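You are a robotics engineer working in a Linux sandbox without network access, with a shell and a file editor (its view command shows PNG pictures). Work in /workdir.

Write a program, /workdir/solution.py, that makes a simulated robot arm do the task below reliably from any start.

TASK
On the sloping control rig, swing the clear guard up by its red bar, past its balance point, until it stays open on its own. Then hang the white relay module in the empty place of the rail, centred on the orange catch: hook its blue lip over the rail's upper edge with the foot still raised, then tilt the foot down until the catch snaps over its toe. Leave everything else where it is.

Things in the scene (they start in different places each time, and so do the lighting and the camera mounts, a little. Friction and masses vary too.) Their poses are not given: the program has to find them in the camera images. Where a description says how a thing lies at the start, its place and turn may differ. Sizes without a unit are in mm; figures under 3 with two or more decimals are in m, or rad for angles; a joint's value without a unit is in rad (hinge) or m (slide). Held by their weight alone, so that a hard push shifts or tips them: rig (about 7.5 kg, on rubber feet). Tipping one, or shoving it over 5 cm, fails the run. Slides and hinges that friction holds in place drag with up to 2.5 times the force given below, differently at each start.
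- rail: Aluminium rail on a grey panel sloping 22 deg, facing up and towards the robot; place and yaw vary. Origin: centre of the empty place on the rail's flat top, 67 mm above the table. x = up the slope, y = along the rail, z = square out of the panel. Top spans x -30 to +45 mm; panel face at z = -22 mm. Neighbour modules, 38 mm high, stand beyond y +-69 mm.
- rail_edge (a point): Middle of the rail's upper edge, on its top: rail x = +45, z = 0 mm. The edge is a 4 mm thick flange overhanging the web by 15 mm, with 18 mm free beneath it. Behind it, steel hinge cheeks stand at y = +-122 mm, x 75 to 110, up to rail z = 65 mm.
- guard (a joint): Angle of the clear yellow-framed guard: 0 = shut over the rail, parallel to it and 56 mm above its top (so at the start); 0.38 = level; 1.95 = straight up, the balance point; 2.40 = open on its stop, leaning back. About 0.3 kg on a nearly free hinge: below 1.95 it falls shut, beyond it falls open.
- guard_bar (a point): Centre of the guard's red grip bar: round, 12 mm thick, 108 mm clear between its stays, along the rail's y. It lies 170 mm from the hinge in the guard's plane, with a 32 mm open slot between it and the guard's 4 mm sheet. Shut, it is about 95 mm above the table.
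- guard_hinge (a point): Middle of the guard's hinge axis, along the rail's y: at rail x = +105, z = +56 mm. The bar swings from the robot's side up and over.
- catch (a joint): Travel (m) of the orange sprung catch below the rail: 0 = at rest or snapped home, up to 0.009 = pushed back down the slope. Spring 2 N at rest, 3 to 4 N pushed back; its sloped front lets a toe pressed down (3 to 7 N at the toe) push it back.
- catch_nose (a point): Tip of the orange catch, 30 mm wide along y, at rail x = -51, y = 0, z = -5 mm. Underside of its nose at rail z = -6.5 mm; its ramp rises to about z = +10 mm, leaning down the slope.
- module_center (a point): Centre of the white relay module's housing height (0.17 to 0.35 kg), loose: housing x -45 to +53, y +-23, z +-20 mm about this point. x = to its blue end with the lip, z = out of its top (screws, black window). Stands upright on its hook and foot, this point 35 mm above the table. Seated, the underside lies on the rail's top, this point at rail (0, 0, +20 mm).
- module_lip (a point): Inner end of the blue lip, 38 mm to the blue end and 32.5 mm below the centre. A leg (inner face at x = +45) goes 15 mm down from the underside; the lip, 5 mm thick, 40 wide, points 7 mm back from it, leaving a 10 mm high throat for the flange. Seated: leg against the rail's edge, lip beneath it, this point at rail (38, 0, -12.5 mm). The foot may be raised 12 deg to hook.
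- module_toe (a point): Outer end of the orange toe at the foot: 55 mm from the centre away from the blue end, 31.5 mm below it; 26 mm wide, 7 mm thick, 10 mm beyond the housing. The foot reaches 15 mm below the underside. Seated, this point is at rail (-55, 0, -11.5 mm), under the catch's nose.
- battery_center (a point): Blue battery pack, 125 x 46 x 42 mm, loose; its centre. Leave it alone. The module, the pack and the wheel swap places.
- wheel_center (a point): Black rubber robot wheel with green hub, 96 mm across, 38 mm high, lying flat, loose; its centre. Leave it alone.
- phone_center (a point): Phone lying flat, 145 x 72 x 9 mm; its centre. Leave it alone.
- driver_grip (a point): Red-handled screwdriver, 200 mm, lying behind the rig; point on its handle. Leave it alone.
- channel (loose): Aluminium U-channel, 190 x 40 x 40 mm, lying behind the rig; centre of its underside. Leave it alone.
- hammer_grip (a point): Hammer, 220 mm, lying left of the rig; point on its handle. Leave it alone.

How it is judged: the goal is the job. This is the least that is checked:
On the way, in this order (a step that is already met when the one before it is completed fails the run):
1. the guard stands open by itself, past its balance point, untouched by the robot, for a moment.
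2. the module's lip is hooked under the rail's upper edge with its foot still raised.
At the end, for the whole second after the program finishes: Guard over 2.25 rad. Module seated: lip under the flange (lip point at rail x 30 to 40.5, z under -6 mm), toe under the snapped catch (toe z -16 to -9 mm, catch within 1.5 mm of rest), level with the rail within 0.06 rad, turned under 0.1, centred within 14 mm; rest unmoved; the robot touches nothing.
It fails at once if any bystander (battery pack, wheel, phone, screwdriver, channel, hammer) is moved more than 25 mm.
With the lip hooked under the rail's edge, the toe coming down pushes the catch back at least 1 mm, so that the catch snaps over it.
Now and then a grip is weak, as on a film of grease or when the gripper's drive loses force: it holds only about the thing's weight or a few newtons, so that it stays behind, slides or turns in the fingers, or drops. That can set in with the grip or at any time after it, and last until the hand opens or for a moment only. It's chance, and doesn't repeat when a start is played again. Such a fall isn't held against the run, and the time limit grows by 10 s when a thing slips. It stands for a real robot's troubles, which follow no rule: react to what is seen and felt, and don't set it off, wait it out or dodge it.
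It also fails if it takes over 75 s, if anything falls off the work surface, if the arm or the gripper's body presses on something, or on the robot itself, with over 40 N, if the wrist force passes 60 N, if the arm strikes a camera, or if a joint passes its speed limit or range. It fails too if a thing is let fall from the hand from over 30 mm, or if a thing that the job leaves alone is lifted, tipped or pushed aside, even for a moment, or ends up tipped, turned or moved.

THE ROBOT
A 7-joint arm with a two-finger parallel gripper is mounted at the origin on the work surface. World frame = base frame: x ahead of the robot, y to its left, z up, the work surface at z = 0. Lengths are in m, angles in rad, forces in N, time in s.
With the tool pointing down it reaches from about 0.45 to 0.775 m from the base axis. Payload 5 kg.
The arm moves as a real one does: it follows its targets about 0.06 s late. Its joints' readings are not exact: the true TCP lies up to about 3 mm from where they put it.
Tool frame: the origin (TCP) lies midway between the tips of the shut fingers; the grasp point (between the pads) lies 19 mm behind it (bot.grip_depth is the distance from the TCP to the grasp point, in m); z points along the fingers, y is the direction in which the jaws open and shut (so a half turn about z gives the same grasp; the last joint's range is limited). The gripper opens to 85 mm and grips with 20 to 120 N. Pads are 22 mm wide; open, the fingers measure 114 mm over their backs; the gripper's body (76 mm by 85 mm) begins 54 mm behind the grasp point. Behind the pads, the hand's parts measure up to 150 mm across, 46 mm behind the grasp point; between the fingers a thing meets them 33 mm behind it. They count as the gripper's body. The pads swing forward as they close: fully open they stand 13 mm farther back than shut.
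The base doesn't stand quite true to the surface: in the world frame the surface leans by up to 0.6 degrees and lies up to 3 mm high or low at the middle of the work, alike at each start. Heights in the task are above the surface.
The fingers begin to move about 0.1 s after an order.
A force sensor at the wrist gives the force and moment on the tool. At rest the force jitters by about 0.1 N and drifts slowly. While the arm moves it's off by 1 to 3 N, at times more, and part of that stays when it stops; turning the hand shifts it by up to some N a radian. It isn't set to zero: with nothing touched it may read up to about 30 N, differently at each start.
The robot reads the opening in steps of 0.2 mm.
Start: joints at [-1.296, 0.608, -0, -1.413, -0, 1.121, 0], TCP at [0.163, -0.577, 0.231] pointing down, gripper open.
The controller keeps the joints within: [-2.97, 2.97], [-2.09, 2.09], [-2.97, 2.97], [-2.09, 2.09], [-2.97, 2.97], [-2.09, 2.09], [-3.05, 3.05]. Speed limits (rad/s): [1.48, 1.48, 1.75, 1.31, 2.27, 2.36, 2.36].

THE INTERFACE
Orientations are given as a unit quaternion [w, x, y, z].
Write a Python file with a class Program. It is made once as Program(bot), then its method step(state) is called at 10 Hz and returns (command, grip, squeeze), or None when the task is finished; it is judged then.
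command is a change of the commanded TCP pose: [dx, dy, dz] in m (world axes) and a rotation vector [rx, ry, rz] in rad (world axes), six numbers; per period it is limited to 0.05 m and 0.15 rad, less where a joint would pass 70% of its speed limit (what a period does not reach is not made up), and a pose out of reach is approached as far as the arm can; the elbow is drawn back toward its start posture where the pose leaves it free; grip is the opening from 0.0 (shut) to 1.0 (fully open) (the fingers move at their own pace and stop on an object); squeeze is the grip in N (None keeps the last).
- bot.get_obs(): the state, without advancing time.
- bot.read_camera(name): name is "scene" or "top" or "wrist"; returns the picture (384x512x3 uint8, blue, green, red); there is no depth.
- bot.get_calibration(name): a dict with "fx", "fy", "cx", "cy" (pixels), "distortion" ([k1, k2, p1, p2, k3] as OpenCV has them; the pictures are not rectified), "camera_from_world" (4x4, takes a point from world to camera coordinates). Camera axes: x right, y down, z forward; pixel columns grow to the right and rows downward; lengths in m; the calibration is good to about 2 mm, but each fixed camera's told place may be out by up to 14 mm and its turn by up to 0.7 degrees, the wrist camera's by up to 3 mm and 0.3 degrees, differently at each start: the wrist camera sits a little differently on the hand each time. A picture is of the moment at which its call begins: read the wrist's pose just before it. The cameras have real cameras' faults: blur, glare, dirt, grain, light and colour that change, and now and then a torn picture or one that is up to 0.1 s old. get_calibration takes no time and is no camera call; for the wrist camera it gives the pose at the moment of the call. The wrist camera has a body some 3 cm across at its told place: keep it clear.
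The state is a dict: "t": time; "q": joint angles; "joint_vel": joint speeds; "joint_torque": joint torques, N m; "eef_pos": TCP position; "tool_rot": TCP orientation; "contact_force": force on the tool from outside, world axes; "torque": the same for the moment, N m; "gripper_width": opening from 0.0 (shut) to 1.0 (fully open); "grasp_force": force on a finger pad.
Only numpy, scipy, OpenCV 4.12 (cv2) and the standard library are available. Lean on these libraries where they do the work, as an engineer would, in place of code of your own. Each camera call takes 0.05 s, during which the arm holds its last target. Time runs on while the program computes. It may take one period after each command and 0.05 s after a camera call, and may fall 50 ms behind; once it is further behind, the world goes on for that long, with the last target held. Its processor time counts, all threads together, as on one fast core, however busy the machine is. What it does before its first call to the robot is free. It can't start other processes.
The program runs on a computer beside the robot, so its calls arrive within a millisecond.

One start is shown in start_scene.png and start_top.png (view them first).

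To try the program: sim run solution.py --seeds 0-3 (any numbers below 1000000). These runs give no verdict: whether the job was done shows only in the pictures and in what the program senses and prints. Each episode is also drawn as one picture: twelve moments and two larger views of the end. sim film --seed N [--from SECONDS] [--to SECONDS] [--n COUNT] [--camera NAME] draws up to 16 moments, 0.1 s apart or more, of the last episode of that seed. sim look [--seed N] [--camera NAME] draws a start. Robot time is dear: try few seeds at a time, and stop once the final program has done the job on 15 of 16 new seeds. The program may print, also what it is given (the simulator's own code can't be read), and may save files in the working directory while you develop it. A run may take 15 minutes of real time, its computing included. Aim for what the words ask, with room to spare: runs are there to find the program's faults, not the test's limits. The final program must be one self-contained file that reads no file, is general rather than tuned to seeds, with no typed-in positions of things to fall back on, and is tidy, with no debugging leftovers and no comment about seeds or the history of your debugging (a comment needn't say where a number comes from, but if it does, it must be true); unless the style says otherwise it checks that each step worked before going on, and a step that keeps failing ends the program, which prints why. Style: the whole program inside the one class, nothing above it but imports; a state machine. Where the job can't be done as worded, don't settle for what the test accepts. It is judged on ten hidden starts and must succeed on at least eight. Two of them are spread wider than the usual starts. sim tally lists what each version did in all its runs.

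View /workdir/start_scene.png

View /workdir/start_top.png

```bash
cd /workdir; ls -la; sim --help; sim run --help; sim film --help; sim look --help; nproc; python3 -c "import cv2, scipy, numpy; print(cv2.__version__, scipy.__version__, numpy.__version__)"
```

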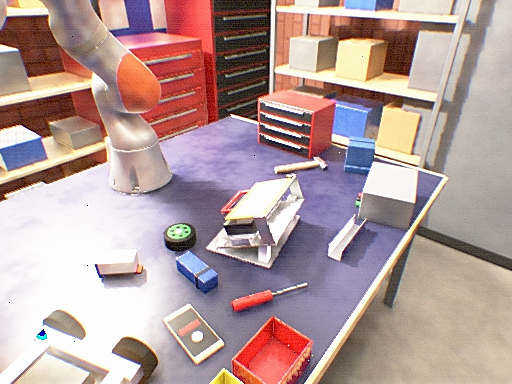

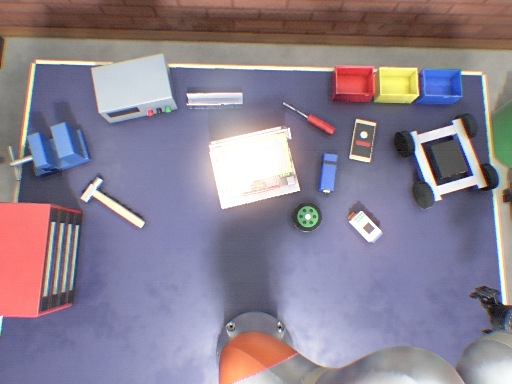

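```text
total 648
drwxr-xr-x  3 agent agent   4096 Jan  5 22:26 .
drwxr-xr-x 23 root  root    4096 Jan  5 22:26 ..
drwxr-xr-x  2 agent agent   4096 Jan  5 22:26 pics
-rw-r--r--  1 agent agent 370849 Jan  1  1970 start_scene.png
-rw-r--r--  1 agent agent 276459 Jan  1  1970 start_top.png
usage: sim [-h] {run,look,film,tally} ...

positional arguments:
  {run,look,film,tally}

options:
  -h, --help            show this help message and exit
usage: sim run [-h] [--seeds SEEDS] [--film] program

positional arguments:
  program

options:
  -h, --help     show this help message and exit
  --seeds SEEDS
  --film
usage: sim film [-h] [--seed SEED] [--from START] [--to STOP] [--n N]
                [--camera CAMERA]

options:
  -h, --help       show this help message and exit
  --seed SEED
  --from START
  --to STOP
  --n N
  --camera CAMERA
usage: sim look [-h] [--seed SEED] [--camera CAMERA]

options:
  -h, --help       show this help message and exit
  --seed SEED
  --camera CAMERA
4
4.12.0 1.16.1 2.3.5
```

```bash
cd /workdir; for s in 0 1 2 3 4 5; do for c in top scene; do sim look --seed $s --camera $c; done; done; sim look --seed 0 --camera wrist; ls pics; sim tally
```

```text
picture: /workdir/pics/look_1.png
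picture: /workdir/pics/look_2.png
picture: /workdir/pics/look_3.png
picture: /workdir/pics/look_4.png
picture: /workdir/pics/look_5.png
picture: /workdir/pics/look_6.png
picture: /workdir/pics/look_7.png
picture: /workdir/pics/look_8.png
picture: /workdir/pics/look_9.png
picture: /workdir/pics/look_10.png
picture: /workdir/pics/look_11.png
picture: /workdir/pics/look_12.png
picture: /workdir/pics/look_13.png
look_1.png
look_10.png
look_11.png
look_12.png
look_13.png
look_2.png
look_3.png
look_4.png
look_5.png
look_6.png
look_7.png
look_8.png
look_9.png
no runs yet
```

```bash
cd /workdir; mkdir -p dev; cat > dev/mont.py <<'E'
import sys,cv2,numpy as np
out=sys.argv[1]; n=int(sys.argv[2]); ims=[cv2.imread(f) for f in sys.argv[3:]]
while len(ims)%n: ims.append(ims[0]*0)
cv2.imwrite(out,np.vstack([np.hstack(ims[i:i+n]) for i in range(0,len(ims),n)]))
E
python3 dev/mont.py dev/a.png 3 pics/look_{1,3,5,7,9,11}.png; python3 dev/mont.py dev/b.png 3 pics/look_{2,4,6,8,10,12,13}.png
```

View /workdir/dev/a.png

View /workdir/dev/b.png

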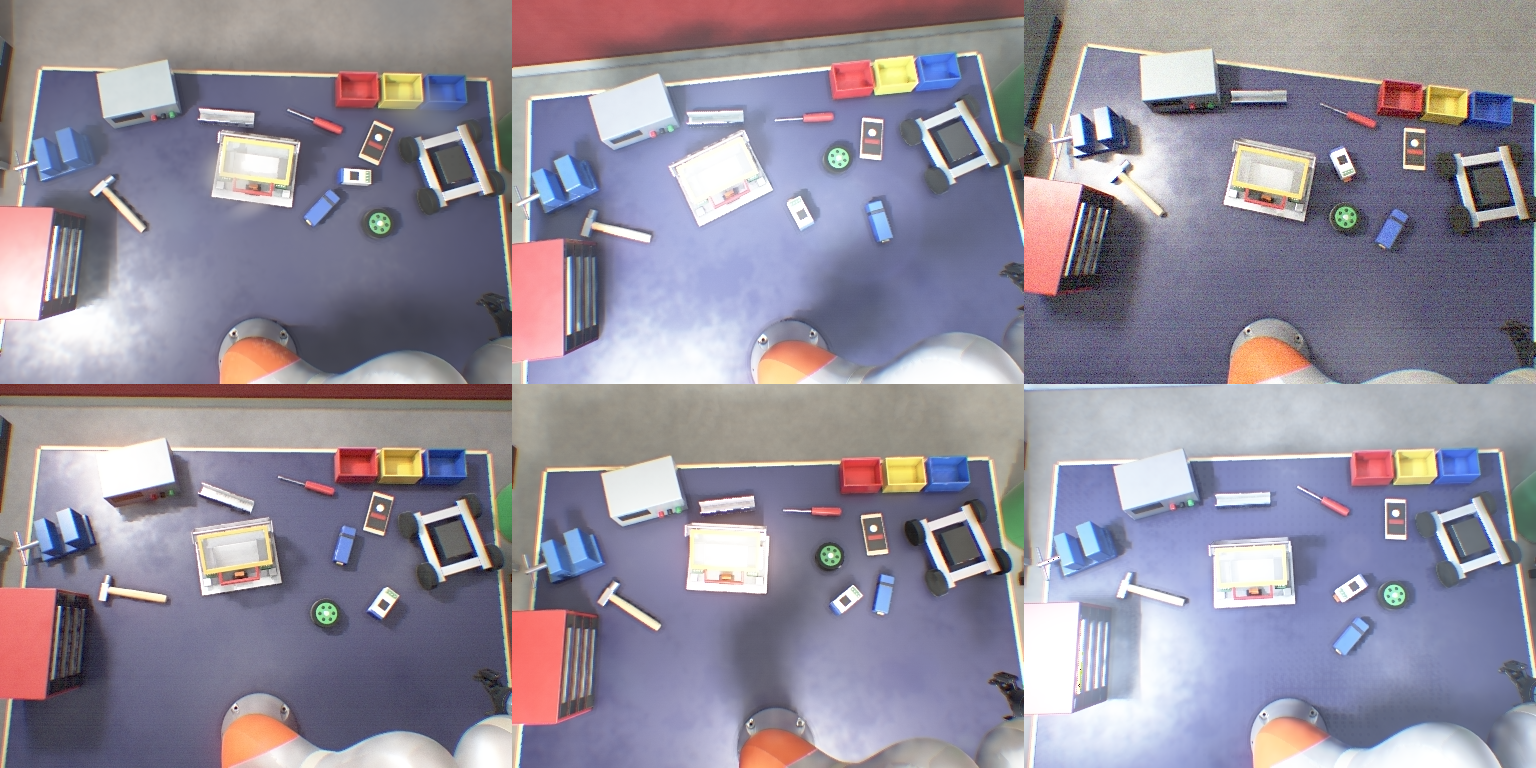

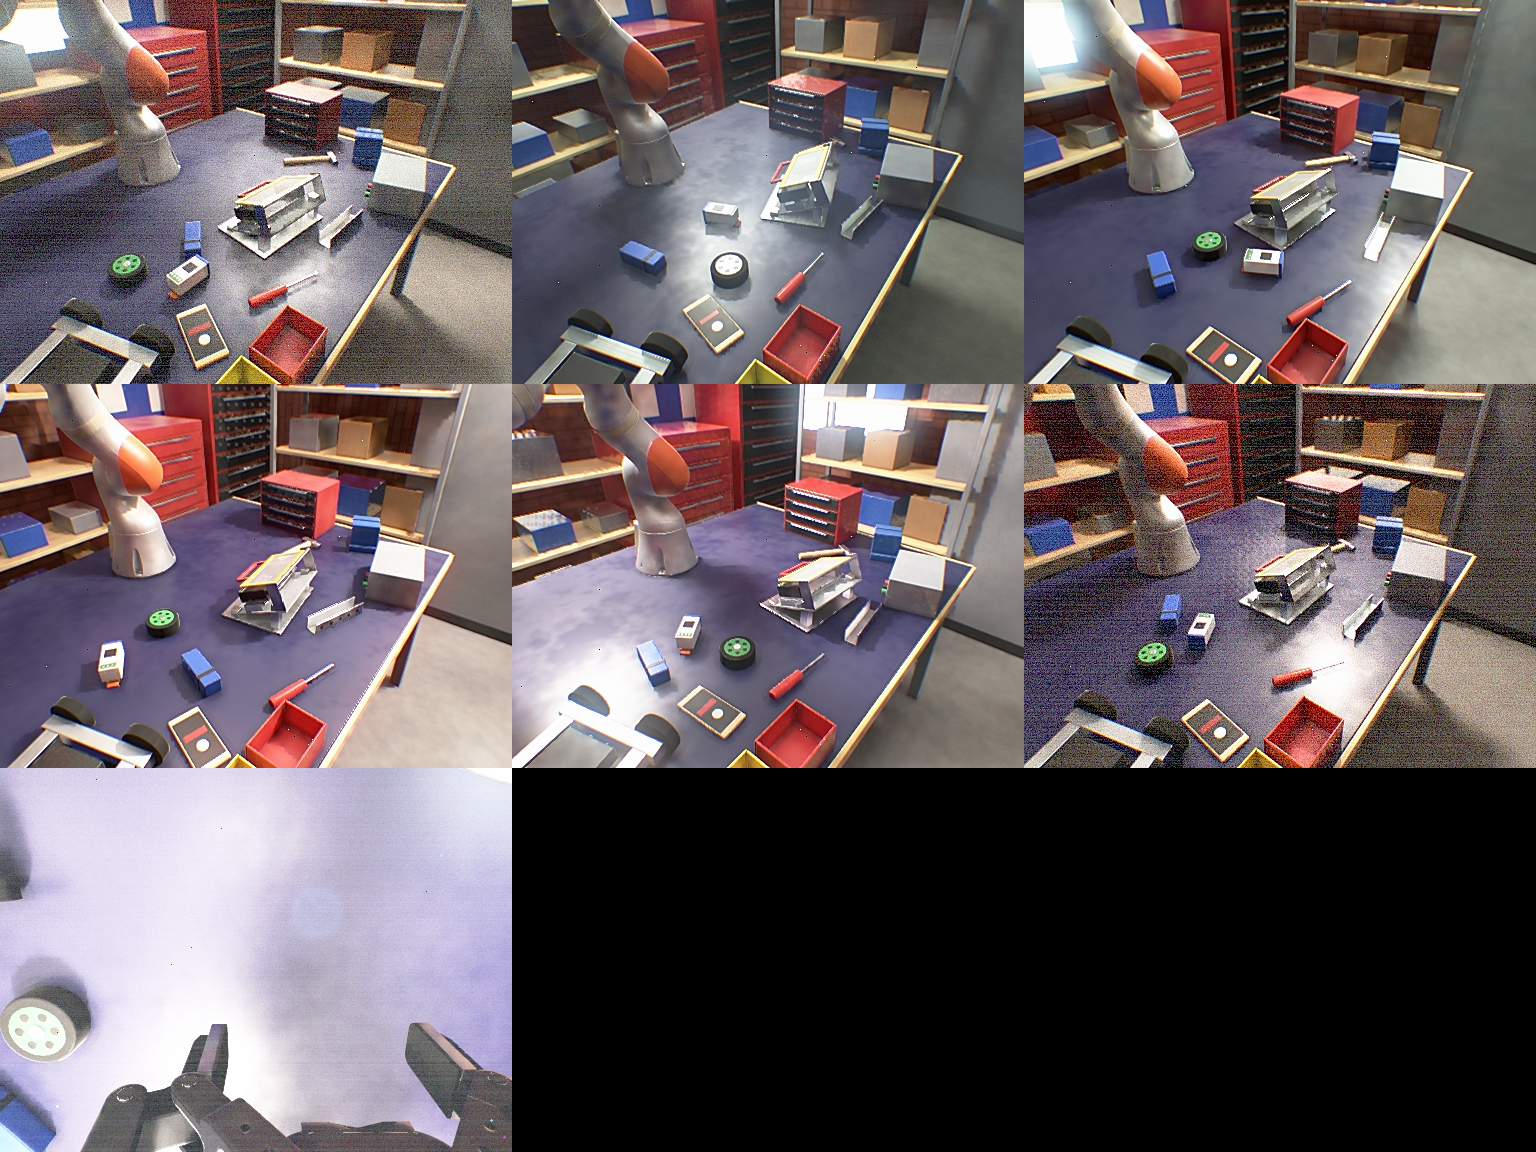

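```bash
cd /workdir; mkdir -p dev/d0; cat > dev/probe0.py <<'E'
import numpy as np, pickle, os, time
from scipy.spatial.transform import Rotation as Rot
class Program:
    def __init__(s,bot): s.bot=bot
    def step(s,st):
        np.set_printoptions(precision=4,suppress=True)
        d={'st':st}
        for n in ('top','scene','wrist'):
            d[n]=([s.bot.read_camera(n) for i in range(3)],s.bot.get_calibration(n))
        k=len(os.listdir('/workdir/dev/d0'))
        pickle.dump(d,open('/workdir/dev/d0/%d_%d.pkl'%(k,os.getpid()),'wb'))
        print(st)
        for n in ('top','scene','wrist'):
            c=d[n][1]; print(n,{k:v for k,v in c.items() if k!='camera_from_world'}); print(np.linalg.inv(c['camera_from_world']))
        T=np.eye(4);T[:3,:3]=Rot.from_quat(st['tool_rot'],scalar_first=True).as_matrix();T[:3,3]=st['eef_pos']
        print(T); print(np.linalg.inv(T)@np.linalg.inv(d['wrist'][1]['camera_from_world']))
        print([a for a in dir(s.bot) if a[0]!='_'])
        return None
E
time sim run dev/probe0.py --seeds 0; ls dev/d0
```

```text
seed 0: ran (1.75 s)
  peaks (forces smoothed over 0.04 s; joint_speed as a share of its limit): {'wrist_N': 0.03, 'joint_speed': 0.0}
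  printed:
    {'t': 0.0, 'q': array([-1.296 ,  0.6078,  0.    , -1.4132, -0.    ,  1.1206,  0.    ]), 'joint_vel': array([-0.0015, -0.0009, -0.0011, -0.0004,  0.0006,  0.0023,  0.0001]), 'joint_torque': array([ -0.05  , -58.3379,  -0.492 ,  23.8611,  -0.6516,   0.0232,
             0.0568]), 'eef_pos': array([ 0.1628, -0.5775,  0.2313]), 'tool_rot': array([ 0.    ,  0.7973, -0.6036,  0.    ]), 'contact_force': array([  4.7174,   8.8565, -14.8213]), 'torque': array([ 0.3006, -0.0209,  0.0807]), 'grasp_force': 0.0, 'gripper_width': 1.0000585480093676}
    top {'fx': 395.35200000000003, 'fy': 395.35200000000003, 'cx': 253.036, 'cy': 173.66, 'distortion': array([0., 0., 0., 0., 0.])}
    [[ 0.0161 -0.9784  0.2061  0.3116]
     [-0.9998 -0.0176 -0.0056  0.0351]
     [ 0.0091 -0.2059 -0.9785  1.3194]
     [ 0.      0.      0.      1.    ]]
    scene {'fx': 345.12, 'fy': 344.74666666666667, 'cx': 263.21733333333333, 'cy': 191.98, 'distortion': array([-0.0546,  0.0641,  0.0003, -0.    , -0.0207])}
    [[ 0.7935  0.3225 -0.5161  1.0966]
     [ 0.6085 -0.4173  0.675  -0.6848]
     [ 0.0023 -0.8496 -0.5274  0.6714]
     [ 0.      0.      0.      1.    ]]
    wrist {'fx': 309.88000000000005, 'fy': 309.456, 'cx': 263.3, 'cy': 194.42000000000002, 'distortion': array([-0.0568,  0.0683, -0.0002,  0.0008, -0.0218])}
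    [[-0.9625 -0.2579 -0.0838  0.2076]
     [-0.2712  0.9168  0.2933 -0.6465]
     [ 0.0012  0.305  -0.9523  0.3731]
     [ 0.      0.      0.      1.    ]]
    [[ 0.2713 -0.9625  0.      0.1628]
     [-0.9625 -0.2713 -0.     -0.5775]
     [ 0.     -0.     -1.      0.2313]
     [ 0.      0.      0.      1.    ]]
    [[-0.0002 -0.9523 -0.305   0.0786]
     [ 1.     -0.0005  0.0011 -0.0244]
     [-0.0012 -0.305   0.9523 -0.1418]
     [ 0.      0.      0.      1.    ]]
    ['PlanningError', 'get_calibration', 'get_obs', 'grip_depth', 'read_camera']
1 run
0_1640.pkl

real	0m3.758s
user	0m0.030s
sys	0m0.004s
```

```bash
cd /workdir; mkdir -p dev/d1; cat > dev/probe1.py <<'E'
import numpy as np, pickle, os, time, cv2
from scipy.spatial.transform import Rotation as Rot
DOWN=np.diag([1.,-1,-1])
def ori(yaw,tilt=(0,0,0)): return Rot.from_rotvec(tilt).as_matrix()@Rot.from_rotvec([0,0,yaw]).as_matrix()@DOWN
class Program:
    def __init__(s,bot): s.bot=bot; s.g=s.run(); s.grip=1.; s.sq=20; s.log=[]
    def step(s,st):
        s.st=st
        c=next(s.g,None)
        if c is None:
            pickle.dump(s.log,open('/workdir/dev/d1/%d.pkl'%os.getpid(),'wb')); return None
        return c,s.grip,s.sq
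    def pose(s): return s.st['eef_pos'].copy(),Rot.from_quat(s.st['tool_rot'],scalar_first=True).as_matrix()
    def move(s,p,R,T=None):
        p0,R0=s.pose(); rv=Rot.from_matrix(R@R0.T).as_rotvec(); d=np.r_[np.array(p)-p0,rv]
        n=int(max(np.linalg.norm(d[:3])/0.025,np.linalg.norm(rv)/0.08,5))
        u=np.linspace(0,1,n+1); u=np.diff(u*u*(3-2*u))
        for k in u: yield d*k
        for i in range(4):
            yield np.zeros(6)
            p1,R1=s.pose(); print('  err',np.round((p1-p)*1e3,2),np.round(Rot.from_matrix(R@R1.T).as_rotvec(),4))
        print(s.st['t'],s.st['q'].round(2),s.st['contact_force'].round(2),s.st['torque'].round(3))
    def snap(s,n='wrist'):
        c=s.bot.get_calibration(n); s.log.append((n,s.bot.read_camera(n),c,s.bot.get_obs()))
    def run(s):
        s.snap('top'); s.snap('scene')
        yield from s.move([0.565,-0.30,0.16],ori(-1.57)); s.snap()
        yield from s.move([0.565,-0.30,0.09],ori(0)); s.snap()
        yield from s.move([0.565,-0.30,0.25],ori(0)); s.snap()
        yield from s.move([0.55,0.03,0.25],ori(0)); s.snap()
        yield from s.move([0.47,0.03,0.17],ori(0)); s.snap()
        yield from s.move([0.52,0.03,0.22],ori(-1.66)); s.snap()
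        yield from s.move([0.50,0.03,0.15],ori(-1.66)); s.snap()
        s.grip=0.33
        yield from s.move([0.50,0.09,0.18],ori(-1.66)); s.snap()
E
time sim run dev/probe1.py --seeds 0; cat > dev/show.py <<'E'
import sys,pickle,cv2,numpy as np
L=pickle.load(open(sys.argv[1],'rb')); sc=float(sys.argv[2]); n=int(sys.argv[3]); idx=[int(a) for a in sys.argv[4:]] or range(len(L))
ims=[cv2.putText(cv2.resize(L[i][1],None,fx=sc,fy=sc,interpolation=cv2.INTER_CUBIC),str(i),(5,20),0,.7,(0,255,0),2) for i in idx]
while len(ims)%n: ims.append(ims[0]*0)
cv2.imwrite('/workdir/dev/a.png',np.vstack([np.hstack(ims[i:i+n]) for i in range(0,len(ims),n)]))
E
python3 dev/show.py dev/d1/*.pkl 1.25 3 2 3 4 5 6 7 8 9
```

View /workdir/dev/a.png

```text
seed 0: ran (14.2 s)
  peaks (forces smoothed over 0.04 s; joint_speed as a share of its limit): {'wrist_N': 4.65, 'joint_speed': 0.7}
  printed:
      err [ 0.11  0.21 -0.07] [-0.0001  0.     -0.0004]
      err [ 0.02  0.04 -0.02] [-0.     -0.     -0.0001]
      err [-0.01  0.01 -0.01] [-0. -0. -0.]
      err [-0.    0.02 -0.  ] [-0. -0. -0.]
    2.4 [-0.49  0.77  0.01 -1.32 -0.01  1.04  1.09] [  4.61   9.28 -15.37] [ 0.346 -0.02   0.107]
      err [-0.01 -0.   -0.03] [-0.0001 -0.      0.0001]
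      err [ 0.   -0.02 -0.01] [-0. -0.  0.]
      err [-0.   -0.02 -0.  ] [ 0. -0.  0.]
      err [ 0.01 -0.02 -0.  ] [0. 0. 0.]
    4.75 [-0.62  0.88  0.22 -1.35 -0.21  0.93 -0.36] [  3.36   8.27 -15.02] [ 0.151 -0.077 -0.012]
      err [ 0.25 -0.14  0.52] [0.0006 0.001  0.    ]
      err [ 0.03 -0.01  0.08] [0.0001 0.0001 0.    ]
      err [-0.01  0.02  0.  ] [-0. -0. -0.]
      err [-0.01  0.    0.01] [ 0. -0. -0.]
    5.8 [-0.59  0.69  0.17 -1.24 -0.11  1.22 -0.42] [  3.49   8.47 -15.23] [ 0.144 -0.084  0.003]
      err [-0.02  0.29 -0.  ] [-0.0001 -0.     -0.0006]
      err [-0.01  0.05 -0.02] [-0.     -0.     -0.0001]
      err [-0.    0.02 -0.01] [-0.  0. -0.]
      err [-0.02  0.01 -0.02] [-0. -0.  0.]
    7.55 [-0.05  0.49  0.15 -1.56 -0.08  1.1   0.11] [  3.76   8.47 -15.02] [ 0.145 -0.089 -0.014]
      err [ 0.33 -0.03  0.47] [ 0.0001 -0.0008 -0.0001]
      err [ 0.62 -0.02  0.6 ] [ 0.     -0.0001  0.    ]
      err [ 0.68 -0.    0.63] [0.     0.0001 0.    ]
      err [0.67 0.01 0.62] [ 0.  0. -0.]
    8.5 [-0.03  0.44  0.12 -1.88 -0.07  0.83  0.12] [  3.58   8.37 -14.71] [ 0.155 -0.065  0.003]
      err [ 0.02 -0.    0.  ] [ 0.      0.0001 -0.0001]
      err [ 0.01  0.01 -0.01] [ 0.  0. -0.]
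      err [ 0.01 -0.01  0.01] [0. 0. 0.]
      err [ 0.   -0.02 -0.  ] [ 0. -0.  0.]
    10.95 [ 0.19  0.46 -0.18 -1.69  0.09  1.    1.64] [  4.83   8.93 -14.79] [ 0.352 -0.034  0.102]
      err [-0.23  0.01 -0.21] [ 0.     -0.0007 -0.    ]
      err [-0.03  0.01 -0.04] [-0.     -0.0001  0.    ]
      err [-0.01  0.01 -0.01] [-0. -0. -0.]
      err [ 0.    0.01 -0.  ] [-0. -0.  0.]
    11.9 [ 0.15  0.53 -0.12 -1.8   0.08  0.82  1.65] [  5.24   8.96 -14.93] [ 0.358 -0.046  0.108]
      err [0.07 0.21 0.09] [-0.0002  0.0003 -0.0004]
      err [0.01 0.05 0.02] [-0.      0.0001 -0.0001]
      err [-0. -0.  0.] [ 0.  0. -0.]
      err [ 0.01 -0.    0.01] [0. 0. 0.]
    12.85 [ 0.24  0.49 -0.08 -1.76  0.05  0.89  1.8 ] [  5.24   8.9  -14.93] [ 0.366 -0.048  0.097]
seed 0 drawn, picture: /workdir/pics/film_2_0.png
1 run

real	0m14.232s
user	0m0.032s
sys	0m0.012s
```

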